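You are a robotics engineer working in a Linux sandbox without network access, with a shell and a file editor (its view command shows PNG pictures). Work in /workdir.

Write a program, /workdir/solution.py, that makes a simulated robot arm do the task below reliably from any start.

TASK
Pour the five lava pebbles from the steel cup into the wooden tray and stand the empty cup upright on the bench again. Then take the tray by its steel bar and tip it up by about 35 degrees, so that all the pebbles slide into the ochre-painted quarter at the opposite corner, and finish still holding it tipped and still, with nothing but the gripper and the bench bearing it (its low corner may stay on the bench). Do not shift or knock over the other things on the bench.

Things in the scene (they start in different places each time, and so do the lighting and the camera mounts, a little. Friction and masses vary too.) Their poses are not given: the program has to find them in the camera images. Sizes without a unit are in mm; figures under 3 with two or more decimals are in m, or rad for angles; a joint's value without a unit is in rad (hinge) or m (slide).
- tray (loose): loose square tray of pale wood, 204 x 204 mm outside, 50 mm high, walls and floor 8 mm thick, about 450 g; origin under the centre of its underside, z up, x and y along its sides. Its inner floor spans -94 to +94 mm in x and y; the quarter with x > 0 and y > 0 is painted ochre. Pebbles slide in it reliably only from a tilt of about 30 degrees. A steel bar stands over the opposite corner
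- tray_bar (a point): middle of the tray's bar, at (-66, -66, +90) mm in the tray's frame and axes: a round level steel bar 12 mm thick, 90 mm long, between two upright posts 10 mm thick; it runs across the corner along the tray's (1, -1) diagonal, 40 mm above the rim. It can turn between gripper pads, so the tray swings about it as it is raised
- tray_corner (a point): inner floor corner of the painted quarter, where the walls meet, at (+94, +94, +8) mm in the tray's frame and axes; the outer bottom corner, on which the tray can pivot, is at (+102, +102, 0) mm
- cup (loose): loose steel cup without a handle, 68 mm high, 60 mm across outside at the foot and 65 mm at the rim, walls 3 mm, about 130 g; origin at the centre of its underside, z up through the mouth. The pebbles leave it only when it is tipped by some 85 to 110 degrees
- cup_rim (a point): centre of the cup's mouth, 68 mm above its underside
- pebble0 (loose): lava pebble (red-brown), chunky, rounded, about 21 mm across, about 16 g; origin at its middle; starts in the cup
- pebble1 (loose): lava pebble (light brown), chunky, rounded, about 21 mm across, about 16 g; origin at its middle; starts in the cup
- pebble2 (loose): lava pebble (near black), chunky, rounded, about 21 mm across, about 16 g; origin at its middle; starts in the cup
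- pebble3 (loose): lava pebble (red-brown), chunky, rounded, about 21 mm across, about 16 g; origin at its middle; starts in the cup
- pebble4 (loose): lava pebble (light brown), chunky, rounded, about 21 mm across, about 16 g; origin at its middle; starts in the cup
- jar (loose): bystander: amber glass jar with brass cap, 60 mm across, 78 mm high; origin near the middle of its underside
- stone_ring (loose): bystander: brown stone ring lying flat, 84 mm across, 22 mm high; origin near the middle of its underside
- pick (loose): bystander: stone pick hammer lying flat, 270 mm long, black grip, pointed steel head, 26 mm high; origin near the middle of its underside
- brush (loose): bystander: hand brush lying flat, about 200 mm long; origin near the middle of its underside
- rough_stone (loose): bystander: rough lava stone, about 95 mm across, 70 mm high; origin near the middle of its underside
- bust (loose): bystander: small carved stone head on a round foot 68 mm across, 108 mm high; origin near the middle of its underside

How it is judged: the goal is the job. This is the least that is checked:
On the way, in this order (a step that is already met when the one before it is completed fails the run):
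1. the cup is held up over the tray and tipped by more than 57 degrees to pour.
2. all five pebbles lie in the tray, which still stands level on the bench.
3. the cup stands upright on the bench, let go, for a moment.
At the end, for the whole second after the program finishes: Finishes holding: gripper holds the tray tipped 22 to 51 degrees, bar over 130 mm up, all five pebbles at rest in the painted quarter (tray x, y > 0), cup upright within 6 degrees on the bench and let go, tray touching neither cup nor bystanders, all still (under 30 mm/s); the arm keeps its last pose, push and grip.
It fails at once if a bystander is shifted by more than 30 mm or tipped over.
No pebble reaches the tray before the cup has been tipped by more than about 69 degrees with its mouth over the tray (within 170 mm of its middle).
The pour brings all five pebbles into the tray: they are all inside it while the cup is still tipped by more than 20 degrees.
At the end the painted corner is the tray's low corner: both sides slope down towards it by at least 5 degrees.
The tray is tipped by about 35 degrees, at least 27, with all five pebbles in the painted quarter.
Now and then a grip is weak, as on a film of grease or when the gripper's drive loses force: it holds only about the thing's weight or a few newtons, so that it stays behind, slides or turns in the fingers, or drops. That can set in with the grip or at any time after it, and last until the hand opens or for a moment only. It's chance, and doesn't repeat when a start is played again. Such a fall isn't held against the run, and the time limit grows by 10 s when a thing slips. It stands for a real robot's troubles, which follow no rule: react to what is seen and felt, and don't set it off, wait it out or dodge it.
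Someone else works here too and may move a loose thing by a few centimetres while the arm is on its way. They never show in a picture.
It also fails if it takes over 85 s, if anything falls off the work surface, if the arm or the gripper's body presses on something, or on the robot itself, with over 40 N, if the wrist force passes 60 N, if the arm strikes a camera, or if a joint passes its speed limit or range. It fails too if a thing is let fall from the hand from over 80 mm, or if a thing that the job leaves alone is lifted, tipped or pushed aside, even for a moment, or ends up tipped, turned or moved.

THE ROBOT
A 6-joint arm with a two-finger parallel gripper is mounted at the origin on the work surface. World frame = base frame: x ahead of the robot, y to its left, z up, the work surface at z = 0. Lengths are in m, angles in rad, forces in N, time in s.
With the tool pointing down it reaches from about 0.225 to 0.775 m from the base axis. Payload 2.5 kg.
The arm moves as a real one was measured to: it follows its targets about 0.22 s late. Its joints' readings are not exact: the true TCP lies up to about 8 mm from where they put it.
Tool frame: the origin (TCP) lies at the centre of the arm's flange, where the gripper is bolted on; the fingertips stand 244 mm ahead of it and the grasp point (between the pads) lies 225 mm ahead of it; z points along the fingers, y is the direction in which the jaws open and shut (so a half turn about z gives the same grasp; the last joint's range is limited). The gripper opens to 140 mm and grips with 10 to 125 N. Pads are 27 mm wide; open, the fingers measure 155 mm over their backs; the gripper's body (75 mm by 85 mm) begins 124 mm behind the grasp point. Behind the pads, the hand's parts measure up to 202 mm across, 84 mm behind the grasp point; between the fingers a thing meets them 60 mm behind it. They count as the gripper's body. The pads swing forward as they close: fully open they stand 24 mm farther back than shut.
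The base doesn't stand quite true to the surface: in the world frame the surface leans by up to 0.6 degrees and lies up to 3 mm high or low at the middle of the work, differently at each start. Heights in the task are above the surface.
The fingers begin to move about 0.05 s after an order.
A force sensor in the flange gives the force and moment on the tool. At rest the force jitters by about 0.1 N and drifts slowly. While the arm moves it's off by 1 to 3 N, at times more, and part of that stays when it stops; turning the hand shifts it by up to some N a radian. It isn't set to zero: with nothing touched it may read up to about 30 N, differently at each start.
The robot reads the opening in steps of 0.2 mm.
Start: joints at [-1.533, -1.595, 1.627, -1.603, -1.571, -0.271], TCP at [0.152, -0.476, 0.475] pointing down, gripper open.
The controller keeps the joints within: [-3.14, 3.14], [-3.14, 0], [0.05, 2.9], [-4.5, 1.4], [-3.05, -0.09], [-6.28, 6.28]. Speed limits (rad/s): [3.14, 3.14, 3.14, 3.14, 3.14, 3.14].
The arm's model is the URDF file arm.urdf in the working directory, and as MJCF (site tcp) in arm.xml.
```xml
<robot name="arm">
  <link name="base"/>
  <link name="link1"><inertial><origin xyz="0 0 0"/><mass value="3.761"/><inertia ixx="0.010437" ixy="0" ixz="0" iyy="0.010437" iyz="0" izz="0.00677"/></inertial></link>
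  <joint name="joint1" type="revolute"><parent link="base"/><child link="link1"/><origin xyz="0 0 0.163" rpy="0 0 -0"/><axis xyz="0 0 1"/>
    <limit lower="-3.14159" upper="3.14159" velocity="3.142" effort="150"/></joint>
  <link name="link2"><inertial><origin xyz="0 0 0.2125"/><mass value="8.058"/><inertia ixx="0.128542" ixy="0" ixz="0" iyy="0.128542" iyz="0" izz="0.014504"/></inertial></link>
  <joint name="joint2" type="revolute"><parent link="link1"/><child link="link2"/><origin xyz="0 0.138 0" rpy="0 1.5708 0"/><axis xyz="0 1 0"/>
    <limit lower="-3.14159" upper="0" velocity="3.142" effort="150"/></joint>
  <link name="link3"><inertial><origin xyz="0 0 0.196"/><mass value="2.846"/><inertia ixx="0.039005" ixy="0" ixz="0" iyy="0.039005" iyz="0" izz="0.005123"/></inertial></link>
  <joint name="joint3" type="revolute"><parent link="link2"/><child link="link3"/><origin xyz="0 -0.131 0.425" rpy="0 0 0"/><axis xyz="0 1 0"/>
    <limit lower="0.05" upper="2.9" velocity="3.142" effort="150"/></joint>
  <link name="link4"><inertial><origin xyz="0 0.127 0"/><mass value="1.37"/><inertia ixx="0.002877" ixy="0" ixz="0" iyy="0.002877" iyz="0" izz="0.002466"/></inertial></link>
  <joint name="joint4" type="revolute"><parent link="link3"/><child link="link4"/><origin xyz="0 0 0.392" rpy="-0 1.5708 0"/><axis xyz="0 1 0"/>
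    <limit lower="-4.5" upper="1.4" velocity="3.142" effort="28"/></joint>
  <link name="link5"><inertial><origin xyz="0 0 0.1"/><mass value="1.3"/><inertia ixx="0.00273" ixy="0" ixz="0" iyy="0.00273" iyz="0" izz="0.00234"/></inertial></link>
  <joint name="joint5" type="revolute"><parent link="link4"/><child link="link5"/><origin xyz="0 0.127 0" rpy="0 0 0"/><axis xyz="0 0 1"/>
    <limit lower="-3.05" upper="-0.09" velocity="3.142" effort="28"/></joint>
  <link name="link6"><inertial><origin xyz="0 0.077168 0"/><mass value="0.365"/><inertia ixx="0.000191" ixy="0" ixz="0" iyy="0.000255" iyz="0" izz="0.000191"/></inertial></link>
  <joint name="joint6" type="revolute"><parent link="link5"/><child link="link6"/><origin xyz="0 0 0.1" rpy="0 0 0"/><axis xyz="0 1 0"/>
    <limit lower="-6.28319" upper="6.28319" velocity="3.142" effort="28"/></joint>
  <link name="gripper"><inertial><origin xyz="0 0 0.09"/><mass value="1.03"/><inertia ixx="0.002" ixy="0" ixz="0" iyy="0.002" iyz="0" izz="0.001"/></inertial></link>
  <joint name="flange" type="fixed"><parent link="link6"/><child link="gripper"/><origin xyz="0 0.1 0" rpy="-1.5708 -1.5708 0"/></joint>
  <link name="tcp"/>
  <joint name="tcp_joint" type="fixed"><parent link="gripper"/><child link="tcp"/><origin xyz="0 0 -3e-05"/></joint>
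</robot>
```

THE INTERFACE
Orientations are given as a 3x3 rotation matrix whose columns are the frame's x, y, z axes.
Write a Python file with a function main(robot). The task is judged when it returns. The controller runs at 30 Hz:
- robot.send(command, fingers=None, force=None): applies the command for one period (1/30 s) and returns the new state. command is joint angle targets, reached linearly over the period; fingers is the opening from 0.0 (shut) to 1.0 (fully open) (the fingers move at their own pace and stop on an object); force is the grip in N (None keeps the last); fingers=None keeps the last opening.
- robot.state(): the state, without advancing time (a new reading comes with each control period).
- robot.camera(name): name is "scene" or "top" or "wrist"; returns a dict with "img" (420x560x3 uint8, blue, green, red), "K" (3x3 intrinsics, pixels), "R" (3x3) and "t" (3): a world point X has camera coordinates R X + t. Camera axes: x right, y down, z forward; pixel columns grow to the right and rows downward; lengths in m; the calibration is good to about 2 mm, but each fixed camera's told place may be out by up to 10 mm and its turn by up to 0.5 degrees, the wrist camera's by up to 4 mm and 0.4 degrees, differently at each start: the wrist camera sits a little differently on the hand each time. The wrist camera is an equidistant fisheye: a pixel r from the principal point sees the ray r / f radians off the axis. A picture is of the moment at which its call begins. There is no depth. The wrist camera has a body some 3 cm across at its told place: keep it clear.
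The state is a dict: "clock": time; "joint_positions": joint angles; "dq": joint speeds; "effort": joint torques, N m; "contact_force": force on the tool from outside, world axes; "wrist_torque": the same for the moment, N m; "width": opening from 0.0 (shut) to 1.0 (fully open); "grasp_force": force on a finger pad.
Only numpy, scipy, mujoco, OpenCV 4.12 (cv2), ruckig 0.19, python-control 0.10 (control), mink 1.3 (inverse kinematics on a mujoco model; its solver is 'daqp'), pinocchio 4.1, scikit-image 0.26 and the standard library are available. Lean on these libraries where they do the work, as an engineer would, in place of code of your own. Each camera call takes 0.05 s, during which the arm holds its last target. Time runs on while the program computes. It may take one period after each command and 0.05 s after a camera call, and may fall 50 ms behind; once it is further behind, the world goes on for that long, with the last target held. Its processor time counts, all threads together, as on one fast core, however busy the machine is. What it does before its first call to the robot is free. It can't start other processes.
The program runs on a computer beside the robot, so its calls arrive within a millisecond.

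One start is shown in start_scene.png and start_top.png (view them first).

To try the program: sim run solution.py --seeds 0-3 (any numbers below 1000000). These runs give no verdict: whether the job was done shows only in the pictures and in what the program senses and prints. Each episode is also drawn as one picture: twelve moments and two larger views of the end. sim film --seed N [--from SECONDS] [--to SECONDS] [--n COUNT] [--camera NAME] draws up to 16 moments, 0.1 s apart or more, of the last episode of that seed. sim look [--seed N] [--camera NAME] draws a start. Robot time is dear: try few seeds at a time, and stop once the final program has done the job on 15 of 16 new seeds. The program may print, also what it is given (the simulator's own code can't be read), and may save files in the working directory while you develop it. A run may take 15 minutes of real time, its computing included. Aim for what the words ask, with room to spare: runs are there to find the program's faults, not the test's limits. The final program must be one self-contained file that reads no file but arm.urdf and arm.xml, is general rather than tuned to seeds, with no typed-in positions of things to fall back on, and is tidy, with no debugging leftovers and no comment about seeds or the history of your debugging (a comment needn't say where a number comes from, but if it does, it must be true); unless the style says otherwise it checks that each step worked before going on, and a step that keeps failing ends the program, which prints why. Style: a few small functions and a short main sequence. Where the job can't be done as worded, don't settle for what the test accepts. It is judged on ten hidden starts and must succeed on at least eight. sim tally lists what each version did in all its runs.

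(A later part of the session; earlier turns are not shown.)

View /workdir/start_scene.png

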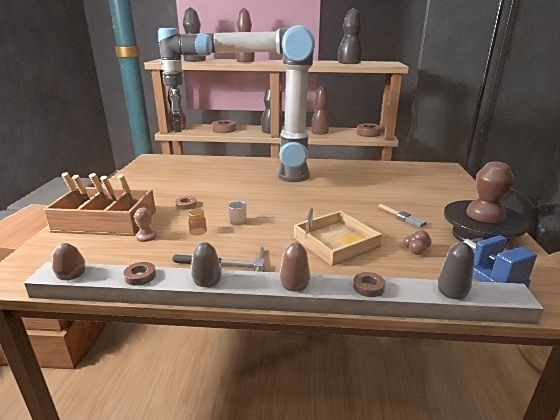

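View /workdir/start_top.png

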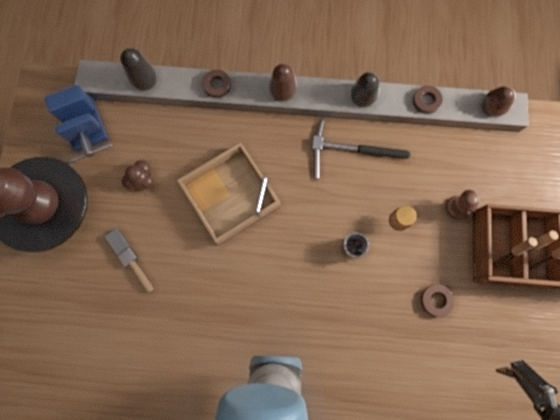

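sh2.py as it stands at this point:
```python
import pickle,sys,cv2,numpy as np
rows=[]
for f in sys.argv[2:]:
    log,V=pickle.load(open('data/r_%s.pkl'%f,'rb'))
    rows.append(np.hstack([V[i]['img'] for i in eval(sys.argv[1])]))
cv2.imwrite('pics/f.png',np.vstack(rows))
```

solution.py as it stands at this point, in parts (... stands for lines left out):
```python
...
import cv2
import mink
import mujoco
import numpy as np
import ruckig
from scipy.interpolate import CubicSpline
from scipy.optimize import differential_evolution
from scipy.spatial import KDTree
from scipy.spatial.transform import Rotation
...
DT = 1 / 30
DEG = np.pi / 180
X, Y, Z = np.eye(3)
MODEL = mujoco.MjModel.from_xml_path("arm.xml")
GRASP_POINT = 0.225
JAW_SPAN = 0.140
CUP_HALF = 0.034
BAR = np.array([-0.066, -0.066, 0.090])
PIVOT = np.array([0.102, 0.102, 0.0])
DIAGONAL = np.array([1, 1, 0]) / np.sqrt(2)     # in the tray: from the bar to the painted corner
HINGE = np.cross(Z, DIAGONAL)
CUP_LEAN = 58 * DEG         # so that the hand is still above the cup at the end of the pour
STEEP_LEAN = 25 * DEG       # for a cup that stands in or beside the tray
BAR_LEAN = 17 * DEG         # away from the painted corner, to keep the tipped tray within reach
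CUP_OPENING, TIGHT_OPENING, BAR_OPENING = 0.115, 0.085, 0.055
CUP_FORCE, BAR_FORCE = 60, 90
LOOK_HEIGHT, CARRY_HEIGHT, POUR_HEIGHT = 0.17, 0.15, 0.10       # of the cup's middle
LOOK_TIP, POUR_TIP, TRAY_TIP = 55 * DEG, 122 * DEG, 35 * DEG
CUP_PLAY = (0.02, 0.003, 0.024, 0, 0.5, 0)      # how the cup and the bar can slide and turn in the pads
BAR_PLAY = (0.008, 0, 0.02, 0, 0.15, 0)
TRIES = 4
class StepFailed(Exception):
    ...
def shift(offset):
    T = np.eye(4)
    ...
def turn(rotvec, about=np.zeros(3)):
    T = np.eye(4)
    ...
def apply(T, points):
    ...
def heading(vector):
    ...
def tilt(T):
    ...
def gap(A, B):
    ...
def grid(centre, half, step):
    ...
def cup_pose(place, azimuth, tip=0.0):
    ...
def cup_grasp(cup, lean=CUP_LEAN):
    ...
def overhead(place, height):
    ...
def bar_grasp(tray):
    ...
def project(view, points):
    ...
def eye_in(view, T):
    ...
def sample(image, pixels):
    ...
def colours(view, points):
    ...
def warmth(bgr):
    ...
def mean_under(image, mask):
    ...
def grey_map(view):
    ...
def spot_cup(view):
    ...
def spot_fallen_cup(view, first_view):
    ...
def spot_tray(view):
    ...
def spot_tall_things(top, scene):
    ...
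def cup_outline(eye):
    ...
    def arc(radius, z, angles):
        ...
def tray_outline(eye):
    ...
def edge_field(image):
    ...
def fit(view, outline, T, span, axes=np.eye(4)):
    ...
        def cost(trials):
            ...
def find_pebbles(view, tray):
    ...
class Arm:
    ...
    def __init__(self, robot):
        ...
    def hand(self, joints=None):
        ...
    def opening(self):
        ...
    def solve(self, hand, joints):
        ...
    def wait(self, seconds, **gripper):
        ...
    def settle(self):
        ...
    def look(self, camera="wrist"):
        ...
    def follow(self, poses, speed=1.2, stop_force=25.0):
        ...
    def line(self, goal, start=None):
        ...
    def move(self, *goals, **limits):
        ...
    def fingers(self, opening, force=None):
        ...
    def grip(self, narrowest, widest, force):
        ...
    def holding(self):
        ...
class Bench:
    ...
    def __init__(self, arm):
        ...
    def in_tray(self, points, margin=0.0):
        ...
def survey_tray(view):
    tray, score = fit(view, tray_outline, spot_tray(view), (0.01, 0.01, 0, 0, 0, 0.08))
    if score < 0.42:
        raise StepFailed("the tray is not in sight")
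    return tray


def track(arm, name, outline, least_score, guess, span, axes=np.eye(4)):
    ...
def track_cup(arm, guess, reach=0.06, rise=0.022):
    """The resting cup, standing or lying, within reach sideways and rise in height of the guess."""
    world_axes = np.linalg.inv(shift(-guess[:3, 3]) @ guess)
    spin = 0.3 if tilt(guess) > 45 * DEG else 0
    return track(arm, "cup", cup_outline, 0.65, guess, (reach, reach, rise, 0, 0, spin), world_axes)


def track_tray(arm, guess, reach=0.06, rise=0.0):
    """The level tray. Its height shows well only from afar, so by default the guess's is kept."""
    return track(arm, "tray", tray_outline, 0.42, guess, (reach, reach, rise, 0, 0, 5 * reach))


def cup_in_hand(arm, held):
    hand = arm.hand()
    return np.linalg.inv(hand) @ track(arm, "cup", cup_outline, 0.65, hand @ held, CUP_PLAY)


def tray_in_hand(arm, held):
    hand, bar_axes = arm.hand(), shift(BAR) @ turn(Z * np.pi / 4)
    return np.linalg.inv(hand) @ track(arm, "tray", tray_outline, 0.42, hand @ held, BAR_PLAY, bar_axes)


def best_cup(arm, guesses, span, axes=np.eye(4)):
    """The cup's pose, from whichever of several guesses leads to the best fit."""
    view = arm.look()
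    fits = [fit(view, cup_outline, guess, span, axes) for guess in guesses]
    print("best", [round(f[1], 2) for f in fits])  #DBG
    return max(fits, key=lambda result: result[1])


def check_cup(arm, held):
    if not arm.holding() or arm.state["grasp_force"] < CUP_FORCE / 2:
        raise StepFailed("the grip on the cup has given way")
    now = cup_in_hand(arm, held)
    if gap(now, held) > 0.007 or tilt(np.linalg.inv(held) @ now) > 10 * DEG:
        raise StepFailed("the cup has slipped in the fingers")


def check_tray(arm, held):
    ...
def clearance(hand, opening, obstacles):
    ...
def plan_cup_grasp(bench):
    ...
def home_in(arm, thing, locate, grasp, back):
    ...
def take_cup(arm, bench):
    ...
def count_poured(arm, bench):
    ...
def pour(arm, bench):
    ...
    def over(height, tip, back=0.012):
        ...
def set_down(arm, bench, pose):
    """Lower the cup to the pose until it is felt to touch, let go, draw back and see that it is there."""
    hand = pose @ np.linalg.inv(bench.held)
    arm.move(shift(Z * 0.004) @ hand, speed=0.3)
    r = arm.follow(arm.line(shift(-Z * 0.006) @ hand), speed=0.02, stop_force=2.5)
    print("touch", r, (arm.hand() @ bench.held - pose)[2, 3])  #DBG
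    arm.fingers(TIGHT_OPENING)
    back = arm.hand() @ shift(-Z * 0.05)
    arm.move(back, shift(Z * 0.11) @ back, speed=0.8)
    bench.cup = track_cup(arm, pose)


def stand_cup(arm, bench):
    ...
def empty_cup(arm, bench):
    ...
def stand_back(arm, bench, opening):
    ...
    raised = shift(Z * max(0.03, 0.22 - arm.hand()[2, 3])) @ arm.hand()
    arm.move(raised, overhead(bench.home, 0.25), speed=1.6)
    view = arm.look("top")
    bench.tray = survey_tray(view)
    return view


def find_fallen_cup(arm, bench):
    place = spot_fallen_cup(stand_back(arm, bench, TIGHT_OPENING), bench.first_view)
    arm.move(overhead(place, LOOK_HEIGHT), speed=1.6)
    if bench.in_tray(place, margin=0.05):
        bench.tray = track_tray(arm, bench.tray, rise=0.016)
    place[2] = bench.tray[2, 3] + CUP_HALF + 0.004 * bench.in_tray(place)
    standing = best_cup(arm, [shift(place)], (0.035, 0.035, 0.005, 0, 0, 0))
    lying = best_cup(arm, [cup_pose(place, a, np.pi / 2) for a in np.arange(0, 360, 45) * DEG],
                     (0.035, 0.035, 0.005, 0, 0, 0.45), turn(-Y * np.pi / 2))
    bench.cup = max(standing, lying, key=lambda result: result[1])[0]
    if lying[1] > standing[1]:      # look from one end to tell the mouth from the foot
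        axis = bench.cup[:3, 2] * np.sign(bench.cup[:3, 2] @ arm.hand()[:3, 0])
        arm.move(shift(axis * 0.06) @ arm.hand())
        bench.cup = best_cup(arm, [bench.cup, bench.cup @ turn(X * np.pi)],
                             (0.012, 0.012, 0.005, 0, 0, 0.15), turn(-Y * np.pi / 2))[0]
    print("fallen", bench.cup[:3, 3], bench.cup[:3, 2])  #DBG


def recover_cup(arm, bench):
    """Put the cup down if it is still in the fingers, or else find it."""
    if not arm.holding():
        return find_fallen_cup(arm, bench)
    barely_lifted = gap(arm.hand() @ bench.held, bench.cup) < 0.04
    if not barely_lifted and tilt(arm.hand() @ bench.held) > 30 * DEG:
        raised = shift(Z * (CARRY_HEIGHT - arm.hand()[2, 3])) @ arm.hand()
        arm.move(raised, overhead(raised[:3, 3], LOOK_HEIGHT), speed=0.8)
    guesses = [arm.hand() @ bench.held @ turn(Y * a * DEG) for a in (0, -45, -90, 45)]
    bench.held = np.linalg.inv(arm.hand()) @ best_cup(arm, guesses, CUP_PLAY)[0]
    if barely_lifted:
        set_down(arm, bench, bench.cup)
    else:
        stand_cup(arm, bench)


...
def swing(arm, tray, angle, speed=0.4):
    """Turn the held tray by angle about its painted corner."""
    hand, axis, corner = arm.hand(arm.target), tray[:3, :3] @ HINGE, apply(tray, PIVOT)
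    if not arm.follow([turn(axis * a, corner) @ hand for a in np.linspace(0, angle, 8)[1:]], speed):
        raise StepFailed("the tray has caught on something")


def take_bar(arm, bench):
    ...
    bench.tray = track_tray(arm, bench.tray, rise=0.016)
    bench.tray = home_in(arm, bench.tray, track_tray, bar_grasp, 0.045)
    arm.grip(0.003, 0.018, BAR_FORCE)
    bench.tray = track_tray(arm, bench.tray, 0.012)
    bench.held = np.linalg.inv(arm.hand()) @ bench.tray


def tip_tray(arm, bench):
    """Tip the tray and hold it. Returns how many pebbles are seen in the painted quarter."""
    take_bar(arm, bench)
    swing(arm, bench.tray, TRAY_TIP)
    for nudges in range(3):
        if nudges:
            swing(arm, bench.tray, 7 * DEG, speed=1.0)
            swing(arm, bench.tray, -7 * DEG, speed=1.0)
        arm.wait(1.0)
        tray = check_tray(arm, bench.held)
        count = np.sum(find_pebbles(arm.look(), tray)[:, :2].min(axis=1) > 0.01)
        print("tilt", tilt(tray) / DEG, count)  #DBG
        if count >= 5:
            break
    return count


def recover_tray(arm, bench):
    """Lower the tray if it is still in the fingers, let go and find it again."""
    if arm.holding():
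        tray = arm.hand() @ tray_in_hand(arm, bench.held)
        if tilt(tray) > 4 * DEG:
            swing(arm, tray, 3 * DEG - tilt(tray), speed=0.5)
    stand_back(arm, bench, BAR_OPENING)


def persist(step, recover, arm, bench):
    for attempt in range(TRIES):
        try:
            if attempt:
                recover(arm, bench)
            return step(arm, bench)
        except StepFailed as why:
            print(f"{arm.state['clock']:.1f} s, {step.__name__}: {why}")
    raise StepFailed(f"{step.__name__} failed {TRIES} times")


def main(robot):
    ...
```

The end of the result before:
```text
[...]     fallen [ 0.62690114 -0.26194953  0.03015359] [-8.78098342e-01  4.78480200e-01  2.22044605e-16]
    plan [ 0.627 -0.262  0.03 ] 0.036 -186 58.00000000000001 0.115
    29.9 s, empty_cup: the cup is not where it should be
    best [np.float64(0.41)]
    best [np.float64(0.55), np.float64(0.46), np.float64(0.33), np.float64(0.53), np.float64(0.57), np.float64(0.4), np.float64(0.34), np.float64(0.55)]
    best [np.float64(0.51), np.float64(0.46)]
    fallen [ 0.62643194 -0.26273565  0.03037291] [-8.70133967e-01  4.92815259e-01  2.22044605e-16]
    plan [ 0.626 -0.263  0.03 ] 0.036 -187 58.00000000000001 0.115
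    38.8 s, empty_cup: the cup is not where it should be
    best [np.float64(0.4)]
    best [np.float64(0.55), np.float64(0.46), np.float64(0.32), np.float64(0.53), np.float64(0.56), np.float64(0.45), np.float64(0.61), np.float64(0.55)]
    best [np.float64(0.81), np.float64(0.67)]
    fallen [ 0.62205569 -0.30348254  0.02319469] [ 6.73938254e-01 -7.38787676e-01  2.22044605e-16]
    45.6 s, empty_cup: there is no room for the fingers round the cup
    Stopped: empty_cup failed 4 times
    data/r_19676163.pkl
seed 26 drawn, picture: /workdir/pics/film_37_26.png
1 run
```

```bash
cd /workdir; python3 sh2.py -4,-3,-2,-1 19676163
```

View /workdir/pics/f.png

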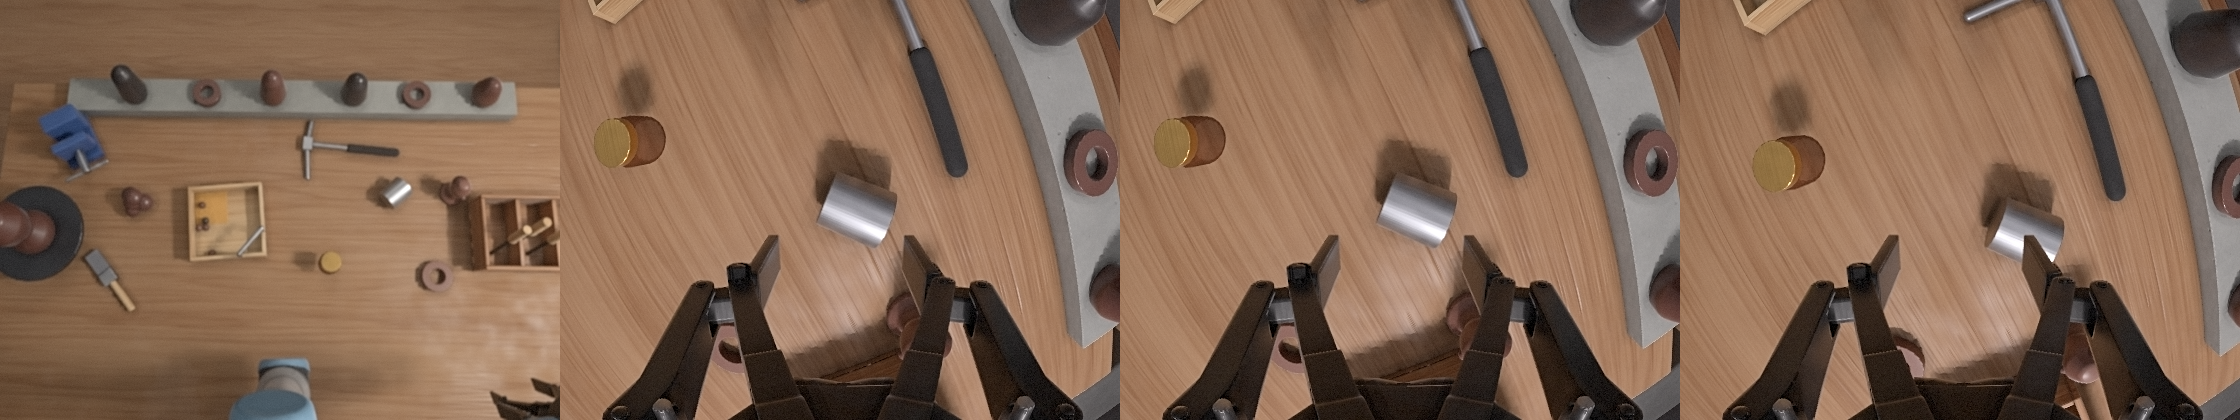

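```bash
cd /workdir; cat > t4.py <<'E'
from solution import *
import pickle
np.set_printoptions(precision=3,suppress=True,linewidth=150)
log,V=pickle.load(open('data/r_19676163.pkl','rb'))
p=spot_fallen_cup(V[-4],V[0]); print(p,survey_tray(V[0])[:3,3],survey_tray(V[-4])[:3,3]); ims=[]
for z,sp in((.034,.005),(.026,.005),(.03,.012)):
  r=[fit(V[-2],cup_outline,cup_pose([p[0],p[1],z],a*DEG,np.pi/2),(0.035, 0.035, sp, 0, 0, .45),turn(-Y*np.pi/2)) for a in range(0,360,45)]
  print([round(s,2) for T,s in r]); T=max(r,key=lambda x:x[1])[0]; print(T[:3,3],heading(T[:,2])/DEG)
  im=cv2.resize(V[-2]['img'],None,fx=3,fy=3)
  for l in cup_outline(eye_in(V[-2],T)):
    for u in project(V[-2],apply(T,l)): cv2.circle(im,tuple((u*3+1).astype(int)),2,(0,255,0),-1)
  ims.append(im[380:800,680:1100])
cv2.imwrite('pics/f.png',np.hstack(ims))
E
python3 t4.py; grep -E ' (tray|cup) ' out_26.txt | head -9
```

View /workdir/pics/f.png

```text
[ 0.612 -0.292  0.034] [0.536 0.174 0.   ] [0.536 0.174 0.   ]
[np.float64(0.55), np.float64(0.46), np.float64(0.32), np.float64(0.53), np.float64(0.56), np.float64(0.45), np.float64(0.61), np.float64(0.55)]
[ 0.622 -0.304  0.02 ] -52.77736301217801
[np.float64(0.52), np.float64(0.47), np.float64(0.33), np.float64(0.5), np.float64(0.56), np.float64(0.49), np.float64(0.61), np.float64(0.91)]
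[ 0.622 -0.304  0.022] -47.22859318096394
[np.float64(0.55), np.float64(0.47), np.float64(0.35), np.float64(0.56), np.float64(0.56), np.float64(0.51), np.float64(0.61), np.float64(0.55)]
[ 0.622 -0.304  0.019] -52.76905214345558
    2.9 cup 1.10 [  5.3  -5.1 -10.7] [ 0.  0. -0.] w115.0 f0
    4.1 cup 1.01 [ 1.4 -0.1  0.5] [ 0.  0. -0.] w115.0 f0
    5.7 cup 1.02 [ 1.3 -0.9 -0.9] [ 0.  0. -0.] w115.0 f0
    6.1 cup 1.05 [-0.8  2.5  0.6] [ 0.  0. -0.] w60.3 f60
    7.1 cup 1.11 [-0.5  0.1  0.1] [ 0.   0.5 -0. ] w60.3 f60
    8.4 cup 1.22 [-0.6  0.1  0.4] [-0.   0.4  0. ] w60.3 f60
    11.1 cup 0.98 [-0.7  0.5  0.8] [0.  0.8 0. ] w60.3 f60
    11.1 tray 0.65 [  3.1 -12.3  -4.6] [ 0.   0.  -0.9] w60.3 f60
    14.9 cup 1.28 [-0.8  0.6  1.8] [ 0.  -0.4 -0. ] w59.8 f60
```

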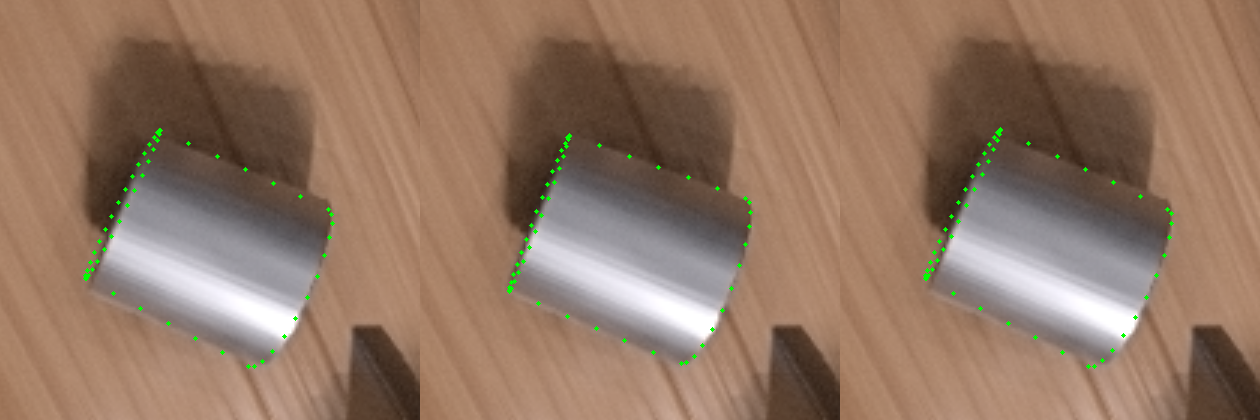

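```bash
cd /workdir; python3 - <<'E'
import re
s=open('solution.py').read()
def rep(a,b):
    global s
    assert s.count(a)==1,a
    s=s.replace(a,b)
def between(a,b,new):
    global s
    i=s.index(a); j=s.index(b,i); s=s[:i]+new+s[j:]
s=''.join(l for l in s.splitlines(True) if '#DBG' not in l)
rep("    r = arm.follow(","    arm.follow(")
between('def best_cup','def check_cup','''def best_cup(arm, guesses, span, axes=np.eye(4)):
    """The cup's pose and score, from whichever of several guesses leads to the best fit."""
    view = arm.look()
    return max((fit(view, cup_outline, guess, span, axes) for guess in guesses), key=lambda result: result[1])


''')
between('def find_fallen_cup','def recover_cup','''def find_fallen_cup(arm, bench):
    """Find the cup from above, then see from close by whether it stands or which way it lies."""
    place = spot_fallen_cup(stand_back(arm, bench, TIGHT_OPENING), bench.first_view)
    arm.move(overhead(place, LOOK_HEIGHT), speed=1.6)
    if bench.in_tray(place, margin=0.05):
        bench.tray = track_tray(arm, bench.tray, rise=0.016)
    if bench.spot is not None:
        place[2] = bench.spot[2, 3] + 0.008 * bench.in_tray(place)
    level = turn(-Y * np.pi / 2)
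    standing = best_cup(arm, [shift(place)], (0.035, 0.035, 0.01, 0, 0, 0))
    lying = best_cup(arm, [cup_pose(place - Z * 0.003, a * DEG, np.pi / 2) for a in range(0, 360, 30)],
                     (0.025, 0.025, 0.005, 0, 0, 0.3), level)
    bench.cup, score = max(standing, lying, key=lambda result: result[1])
    if score < CUP_FIT:
        raise StepFailed("the fallen cup is not in sight")
    if lying[1] > standing[1]:      # look from one end to tell the mouth from the foot
        axis = bench.cup[:3, 2] * np.sign(bench.cup[:3, 2] @ arm.hand()[:3, 0])
        arm.move(shift(axis * 0.06) @ arm.hand())
        ways = [bench.cup, bench.cup @ turn(X * np.pi)]
        bench.cup = best_cup(arm, ways, (0.012, 0.012, 0.005, 0, 0, 0.15), level)[0]


''')
s=s.replace("cup_outline, 0.65,","cup_outline, CUP_FIT,").replace("tray_outline, 0.42,","tray_outline, TRAY_FIT,").replace("score < 0.42","score < TRAY_FIT")
rep("TRIES = 4\n","CUP_FIT, TRAY_FIT = 0.6, 0.42                   # least scores of an outline that is really there\nTRIES = 4\n")
between('def tip_tray','def recover_tray','''def tip_tray(arm, bench):
    """Tip the tray and hold it, rocking it if pebbles lag. Returns how many are in the painted quarter."""
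    take_bar(arm, bench)
    swing(arm, bench.tray, TRAY_TIP)
    for rocked in range(3):
        if rocked:
            swing(arm, bench.tray, 7 * DEG, speed=1.0)
            swing(arm, bench.tray, -7 * DEG, speed=1.0)
        arm.wait(1.0)
        tray = check_tray(arm, bench.held)
        count = np.sum(find_pebbles(arm.look(), tray)[:, :2].min(axis=1) > 0.01)
        if count >= 5:
            break
    return count


''')
s=s[:s.index('def persist')]+'''# ---------------------------------------------------------------- the job

def persist(step, recover, arm, bench):
    """Do a step; after a failure, recover and try again a few times."""
    for attempt in range(TRIES):
        try:
            if attempt:
                recover(arm, bench)
            return step(arm, bench)
        except StepFailed as why:
            print(f"{arm.state['clock']:.1f} s, {step.__name__}: {why}")
    raise StepFailed(f"{step.__name__} failed {TRIES} times")


def main(robot):
    arm = Arm(robot)
    try:
        bench = Bench(arm)
        persist(empty_cup, recover_cup, arm, bench)
        count = persist(tip_tray, recover_tray, arm, bench)
        if count < 5:
            raise StepFailed(f"the tray is tipped, but only {count} pebbles are seen in the painted quarter")
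        print("Done: the tray is held tipped with the pebbles in the painted quarter.")
    except StepFailed as why:
        print("Stopped:", why)
'''
open('solution.py','w').write(s)
E
sed -n '1,45p' solution.py; sed -n '/^# -* looking/,$p' solution.py; wc solution.py
```

```text
"""Pour the pebbles from the cup into the tray, stand the cup down, and tip the tray.

Poses are 4x4 matrices in the world frame. The hand's frame is the tool frame moved to the
grasp point. The cup's frame is at its mid-height, z through the mouth, y along the jaws.
"""
import cv2
import mink
import mujoco
import numpy as np
import ruckig
from scipy.interpolate import CubicSpline
from scipy.optimize import differential_evolution
from scipy.spatial import KDTree
from scipy.spatial.transform import Rotation

cv2.setNumThreads(1)
DT = 1 / 30
DEG = np.pi / 180
X, Y, Z = np.eye(3)
MODEL = mujoco.MjModel.from_xml_path("arm.xml")

GRASP_POINT = 0.225
JAW_SPAN = 0.140
CUP_HALF = 0.034
BAR = np.array([-0.066, -0.066, 0.090])
PIVOT = np.array([0.102, 0.102, 0.0])
DIAGONAL = np.array([1, 1, 0]) / np.sqrt(2)     # in the tray: from the bar to the painted corner
HINGE = np.cross(Z, DIAGONAL)

CUP_LEAN = 58 * DEG         # so that the hand is still above the cup at the end of the pour
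STEEP_LEAN = 25 * DEG       # for a cup that stands in or beside the tray
BAR_LEAN = 17 * DEG         # away from the painted corner, to keep the tipped tray within reach
CUP_OPENING, TIGHT_OPENING, BAR_OPENING = 0.115, 0.085, 0.055
CUP_FORCE, BAR_FORCE = 60, 90
LOOK_HEIGHT, CARRY_HEIGHT, POUR_HEIGHT = 0.17, 0.15, 0.10       # of the cup's middle
LOOK_TIP, POUR_TIP, TRAY_TIP = 55 * DEG, 122 * DEG, 35 * DEG
CUP_PLAY = (0.02, 0.003, 0.024, 0, 0.5, 0)      # how the cup and the bar can slide and turn in the pads
BAR_PLAY = (0.008, 0, 0.02, 0, 0.15, 0)
CUP_FIT, TRAY_FIT = 0.6, 0.42                   # least scores of an outline that is really there
TRIES = 4


class StepFailed(Exception):
    """A step did not work; the message says why."""

# ---------------------------------------------------------------- looking

class Bench:
    """What is known of the scene and of the job's progress."""

    def __init__(self, arm):
        self.home = arm.hand()[:3, 3]
        self.first_view = arm.look("top")
        self.tray = survey_tray(self.first_view)
        self.cup = shift(spot_cup(self.first_view))     # where it last rested
        tall = spot_tall_things(self.first_view, arm.look("scene"))
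        self.tall = tall[(np.linalg.norm((tall - self.cup[:3, 3])[:, :2], axis=1) > 0.06)
                         & ~self.in_tray(tall, margin=0.03)]
        self.spot = None        # the cup's pose when first taken, to which it goes back
        self.held = None        # pose of the gripped thing in the hand's frame
        self.poured = self.stood = False

    def in_tray(self, points, margin=0.0):
        return np.abs(apply(np.linalg.inv(self.tray), points)[..., :2]).max(-1) < 0.102 + margin


def survey_tray(view):
    tray, score = fit(view, tray_outline, spot_tray(view), (0.01, 0.01, 0, 0, 0, 0.08))
    if score < TRAY_FIT:
        raise StepFailed("the tray is not in sight")
    return tray


def track(arm, name, outline, least_score, guess, span, axes=np.eye(4)):
    pose, score = fit(arm.look(), outline, guess, span, axes)
    if score < least_score:
        raise StepFailed(f"the {name} is not where it should be")
    return pose


def track_cup(arm, guess, reach=0.06, rise=0.022):
    """The resting cup, standing or lying, within reach sideways and rise in height of the guess."""
    world_axes = np.linalg.inv(shift(-guess[:3, 3]) @ guess)
    spin = 0.3 if tilt(guess) > 45 * DEG else 0
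    return track(arm, "cup", cup_outline, CUP_FIT, guess, (reach, reach, rise, 0, 0, spin), world_axes)


def track_tray(arm, guess, reach=0.06, rise=0.0):
    """The level tray. Its height shows well only from afar, so by default the guess's is kept."""
    return track(arm, "tray", tray_outline, TRAY_FIT, guess, (reach, reach, rise, 0, 0, 5 * reach))


def cup_in_hand(arm, held):
    hand = arm.hand()
    return np.linalg.inv(hand) @ track(arm, "cup", cup_outline, CUP_FIT, hand @ held, CUP_PLAY)


def tray_in_hand(arm, held):
    hand, bar_axes = arm.hand(), shift(BAR) @ turn(Z * np.pi / 4)
    return np.linalg.inv(hand) @ track(arm, "tray", tray_outline, TRAY_FIT, hand @ held, BAR_PLAY, bar_axes)


def best_cup(arm, guesses, span, axes=np.eye(4)):
    """The cup's pose and score, from whichever of several guesses leads to the best fit."""
    view = arm.look()
    return max((fit(view, cup_outline, guess, span, axes) for guess in guesses), key=lambda result: result[1])


def check_cup(arm, held):
    if not arm.holding() or arm.state["grasp_force"] < CUP_FORCE / 2:
        raise StepFailed("the grip on the cup has given way")
    now = cup_in_hand(arm, held)
    if gap(now, held) > 0.007 or tilt(np.linalg.inv(held) @ now) > 10 * DEG:
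        raise StepFailed("the cup has slipped in the fingers")


def check_tray(arm, held):
    """Returns the pose of the tray, which must still be firmly held."""
    if not arm.holding() or arm.state["grasp_force"] < BAR_FORCE / 2:
        raise StepFailed("the grip on the bar has given way")
    expected, tray = arm.hand() @ held, arm.hand() @ tray_in_hand(arm, held)
    if gap(tray @ shift(BAR), expected @ shift(BAR)) > 0.009 or tilt(tray) < TRAY_TIP - 4 * DEG:
        raise StepFailed("the bar has slipped in the fingers")
    return tray


# ---------------------------------------------------------------- the cup

def clearance(hand, opening, obstacles):
    """Smallest distance from the obstacles to the open hand, modelled as spheres, on its way in."""
    half = opening / 2 + 0.004
    finger = [(half, 0.005, 0.01), (half, -0.02, 0.01), (half, -0.04, 0.014),
              (half + 0.01, -0.062, 0.018), (0.078, -0.084, 0.02), (0.06, -0.11, 0.022)]
    spheres = np.array([(0, side * y, z, r) for y, z, r in finger for side in (-1, 1)]
                       + [(0, 0, z, 0.048) for z in (-0.15, -0.19, -0.23)])
    return min((obstacles.query(apply(hand, spheres[:, :3] - Z * back))[0] - spheres[:, 3]).min()
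               for back in (0, 0.025, 0.05))


def plan_cup_grasp(bench):
    """The cup's pose turned to the roomiest side for the hand, the hand's lean, and its opening."""
    place = bench.cup[:3, 3]
    tray = np.vstack([np.linspace(line[0], line[-1], 40) for line in tray_outline(Z)[2:]])
    obstacles = KDTree(np.vstack([bench.tall, apply(bench.tray, tray[tray[:, 2] > 0.04])]))
    sides = [(side, CUP_LEAN) for side in np.arange(10, 101, 5) * DEG]
    if bench.in_tray(place, margin=0.05):
        sides += [(side, STEEP_LEAN) for side in np.arange(-60, 241, 15) * DEG]
    ways = [(cup_pose(place, heading(place) + side), lean, 0.005 * abs(side - 70 * DEG)) for side, lean in sides]
    if tilt(bench.cup) > 45 * DEG:
        ways = [(bench.cup, CUP_LEAN, 0)]
    plans = []
    for cup, lean, awkward in ways:
        hand = cup_grasp(cup, lean)
        cramped = 0.2 * max(0, 0.30 - np.hypot(*apply(hand, -0.39 * Z)[:2]))    # wrist near the base
        for opening, tight in ((CUP_OPENING, 0), (TIGHT_OPENING, 0.02)):
            room = clearance(hand, opening, obstacles)
            if room > 0:
                merit = min(room, 0.035) + 0.1 * min(room, 0.01) - awkward - cramped - tight
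                plans.append((merit, cup, lean, opening))
    if not plans:
        raise StepFailed("there is no room for the fingers round the cup")
    return max(plans, key=lambda plan: plan[0])[1:]


def home_in(arm, thing, locate, grasp, back):
    """Bring the open hand round a thing, looking again at each stage in case it has been moved."""
    for _ in range(TRIES):
        arm.move(grasp(thing) @ shift(-Z * back))
        before, thing = thing, locate(arm, thing)
        if gap(grasp(before), grasp(thing)) > 0.012:
            continue
        arm.move(grasp(thing), speed=0.4, stop_force=10)
        before, thing = thing, locate(arm, thing)
        if gap(grasp(before), grasp(thing)) < 0.007:
            return thing
        arm.move(grasp(before) @ shift(-Z * back), speed=0.5)
    raise StepFailed("the hand does not line up for the grasp")


def take_cup(arm, bench):
    """Grasp the cup and lift it. Returns whether the grasp is one to pour with."""
    cup, lean, opening = plan_cup_grasp(bench)
    arm.wait(DT, fingers=opening / JAW_SPAN)
    arm.move(shift(Z * 0.09) @ cup_grasp(cup, lean) @ shift(-Z * 0.05))
    bench.cup = track_cup(arm, cup)
    if gap(cup, bench.cup) > 0.02:
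        bench.cup, lean, opening = plan_cup_grasp(bench)
        arm.wait(DT, fingers=opening / JAW_SPAN)
    bench.cup = home_in(arm, bench.cup, track_cup, lambda pose: cup_grasp(pose, lean), 0.07)
    bench.stood = False
    arm.grip(0.05, 0.072, CUP_FORCE)
    bench.cup = track_cup(arm, bench.cup, 0.012, 0.004)
    hand = arm.hand()
    bench.held = np.linalg.inv(hand) @ bench.cup
    if bench.spot is None:
        bench.spot = bench.cup
    for rise, speed in ((0.02, 0.4), (CARRY_HEIGHT - CUP_HALF, 0.8)):
        arm.move(shift(Z * rise) @ hand, speed=speed)
        check_cup(arm, bench.held)
    if tilt(hand) > np.pi - 45 * DEG:
        arm.move(overhead(hand[:3, 3], LOOK_HEIGHT))
    return lean == CUP_LEAN


def count_poured(arm, bench):
    """Pebbles seen in the part of the tray that the held cup does not hide."""
    view = arm.look()
    lip_row = project(view, apply(arm.hand() @ bench.held, np.array([0.0325, 0, CUP_HALF])))[1]
    rows = project(view, apply(bench.tray, find_pebbles(view, bench.tray)))[:, 1]
    return np.sum(rows < lip_row - 5)


def pour(arm, bench):
    """Empty the cup over the middle of the tray; tip it once more, further, if a pebble is not seen."""
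    def over(height, tip, back=0.012):
        middle, diagonal = bench.tray[:3, 3], bench.tray[:3, :3] @ DIAGONAL
        azimuth = heading(middle) + np.clip(heading(diagonal) - heading(middle), 75 * DEG, 100 * DEG)
        cup = cup_pose(middle + Z * height, azimuth) @ shift(-X * back) @ turn(Y * tip)
        return cup @ np.linalg.inv(bench.held)

    if tilt(arm.hand() @ bench.held) < 20 * DEG:
        arm.move(over(CARRY_HEIGHT, 0), over(CARRY_HEIGHT, LOOK_TIP))
    else:
        arm.move(over(CARRY_HEIGHT, LOOK_TIP))
    check_cup(arm, bench.held)
    bench.tray = track_tray(arm, bench.tray, rise=0.016)
    for again in (0, 1):
        arm.move(over(CARRY_HEIGHT - 0.01, 62 * DEG), over(POUR_HEIGHT, 85 * DEG),
                 over(POUR_HEIGHT + 0.02 * again, POUR_TIP + 8 * DEG * again), speed=0.5)
        arm.wait(0.6)
        check_cup(arm, bench.held)
        bench.poured = True
        arm.move(over(POUR_HEIGHT, 85 * DEG), over(CARRY_HEIGHT, 62 * DEG), over(LOOK_HEIGHT, LOOK_TIP, 0.08))
        check_cup(arm, bench.held)
        if count_poured(arm, bench) >= 5:
            break
    arm.move(over(CARRY_HEIGHT, 0, 0.08))


def set_down(arm, bench, pose):
    """Lower the cup to the pose until it is felt to touch, let go, draw back and see that it is there."""
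    hand = pose @ np.linalg.inv(bench.held)
    arm.move(shift(Z * 0.004) @ hand, speed=0.3)
    arm.follow(arm.line(shift(-Z * 0.006) @ hand), speed=0.02, stop_force=2.5)
    arm.fingers(TIGHT_OPENING)
    back = arm.hand() @ shift(-Z * 0.05)
    arm.move(back, shift(Z * 0.11) @ back, speed=0.8)
    bench.cup = track_cup(arm, pose)


def stand_cup(arm, bench):
    """Stand the cup where it came from, with the hand on the side from which it was taken."""
    spot = bench.spot
    if np.linalg.inv(bench.held)[0, 2] < -np.sin(STEEP_LEAN):       # it has swung right round in the pads
        spot = spot @ turn(Z * np.pi)
    for height, speed in ((CARRY_HEIGHT - CUP_HALF, 1.2), (0.02, 0.6)):
        arm.move(shift(Z * height) @ spot @ np.linalg.inv(bench.held), speed=speed)
        bench.held = cup_in_hand(arm, bench.held)
    set_down(arm, bench, spot)
    bench.stood = True


def empty_cup(arm, bench):
    for _ in range(2):
        if not (bench.poured and bench.stood):
            if take_cup(arm, bench) and not bench.poured:
                pour(arm, bench)
            stand_cup(arm, bench)
    if not bench.poured:
        raise StepFailed("the cup cannot be taken in a way to pour with")


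def stand_back(arm, bench, opening):
    """Let go, move out of the top camera's view and look afresh. Returns that view."""
    arm.fingers(opening)
    raised = shift(Z * max(0.03, 0.22 - arm.hand()[2, 3])) @ arm.hand()
    arm.move(raised, overhead(bench.home, 0.25), speed=1.6)
    view = arm.look("top")
    bench.tray = survey_tray(view)
    return view


def find_fallen_cup(arm, bench):
    """Find the cup from above, then see from close by whether it stands or which way it lies."""
    place = spot_fallen_cup(stand_back(arm, bench, TIGHT_OPENING), bench.first_view)
    arm.move(overhead(place, LOOK_HEIGHT), speed=1.6)
    if bench.in_tray(place, margin=0.05):
        bench.tray = track_tray(arm, bench.tray, rise=0.016)
    if bench.spot is not None:
        place[2] = bench.spot[2, 3] + 0.008 * bench.in_tray(place)
    level = turn(-Y * np.pi / 2)
    standing = best_cup(arm, [shift(place)], (0.035, 0.035, 0.01, 0, 0, 0))
    lying = best_cup(arm, [cup_pose(place - Z * 0.003, a * DEG, np.pi / 2) for a in range(0, 360, 30)],
                     (0.025, 0.025, 0.005, 0, 0, 0.3), level)
    bench.cup, score = max(standing, lying, key=lambda result: result[1])
    if score < CUP_FIT:
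        raise StepFailed("the fallen cup is not in sight")
    if lying[1] > standing[1]:      # look from one end to tell the mouth from the foot
        axis = bench.cup[:3, 2] * np.sign(bench.cup[:3, 2] @ arm.hand()[:3, 0])
        arm.move(shift(axis * 0.06) @ arm.hand())
        ways = [bench.cup, bench.cup @ turn(X * np.pi)]
        bench.cup = best_cup(arm, ways, (0.012, 0.012, 0.005, 0, 0, 0.15), level)[0]


def recover_cup(arm, bench):
    """Put the cup down if it is still in the fingers, or else find it."""
    if not arm.holding():
        return find_fallen_cup(arm, bench)
    barely_lifted = gap(arm.hand() @ bench.held, bench.cup) < 0.04
    if not barely_lifted and tilt(arm.hand() @ bench.held) > 30 * DEG:
        raised = shift(Z * (CARRY_HEIGHT - arm.hand()[2, 3])) @ arm.hand()
        arm.move(raised, overhead(raised[:3, 3], LOOK_HEIGHT), speed=0.8)
    guesses = [arm.hand() @ bench.held @ turn(Y * a * DEG) for a in (0, -45, -90, 45)]
    bench.held = np.linalg.inv(arm.hand()) @ best_cup(arm, guesses, CUP_PLAY)[0]
    if barely_lifted:
        set_down(arm, bench, bench.cup)
    else:
        stand_cup(arm, bench)


# ---------------------------------------------------------------- the tray

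def swing(arm, tray, angle, speed=0.4):
    """Turn the held tray by angle about its painted corner."""
    hand, axis, corner = arm.hand(arm.target), tray[:3, :3] @ HINGE, apply(tray, PIVOT)
    if not arm.follow([turn(axis * a, corner) @ hand for a in np.linspace(0, angle, 8)[1:]], speed):
        raise StepFailed("the tray has caught on something")


def take_bar(arm, bench):
    arm.wait(DT, fingers=BAR_OPENING / JAW_SPAN)
    arm.move(shift(Z * 0.11) @ bar_grasp(bench.tray))
    bench.tray = track_tray(arm, bench.tray, rise=0.016)
    bench.tray = home_in(arm, bench.tray, track_tray, bar_grasp, 0.045)
    arm.grip(0.003, 0.018, BAR_FORCE)
    bench.tray = track_tray(arm, bench.tray, 0.012)
    bench.held = np.linalg.inv(arm.hand()) @ bench.tray


def tip_tray(arm, bench):
    """Tip the tray and hold it, rocking it if pebbles lag. Returns how many are in the painted quarter."""
    take_bar(arm, bench)
    swing(arm, bench.tray, TRAY_TIP)
    for rocked in range(3):
        if rocked:
            swing(arm, bench.tray, 7 * DEG, speed=1.0)
            swing(arm, bench.tray, -7 * DEG, speed=1.0)
        arm.wait(1.0)
        tray = check_tray(arm, bench.held)
        count = np.sum(find_pebbles(arm.look(), tray)[:, :2].min(axis=1) > 0.01)
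        if count >= 5:
            break
    return count


def recover_tray(arm, bench):
    """Lower the tray if it is still in the fingers, let go and find it again."""
    if arm.holding():
        tray = arm.hand() @ tray_in_hand(arm, bench.held)
        if tilt(tray) > 4 * DEG:
            swing(arm, tray, 3 * DEG - tilt(tray), speed=0.5)
    stand_back(arm, bench, BAR_OPENING)


# ---------------------------------------------------------------- the job

def persist(step, recover, arm, bench):
    """Do a step; after a failure, recover and try again a few times."""
    for attempt in range(TRIES):
        try:
            if attempt:
                recover(arm, bench)
            return step(arm, bench)
        except StepFailed as why:
            print(f"{arm.state['clock']:.1f} s, {step.__name__}: {why}")
    raise StepFailed(f"{step.__name__} failed {TRIES} times")


def main(robot):
    arm = Arm(robot)
    try:
        bench = Bench(arm)
        persist(empty_cup, recover_cup, arm, bench)
        count = persist(tip_tray, recover_tray, arm, bench)
        if count < 5:
            raise StepFailed(f"the tray is tipped, but only {count} pebbles are seen in the painted quarter")
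        print("Done: the tray is held tipped with the pebbles in the painted quarter.")
    except StepFailed as why:
        print("Stopped:", why)
  727  3994 32040 solution.py
```

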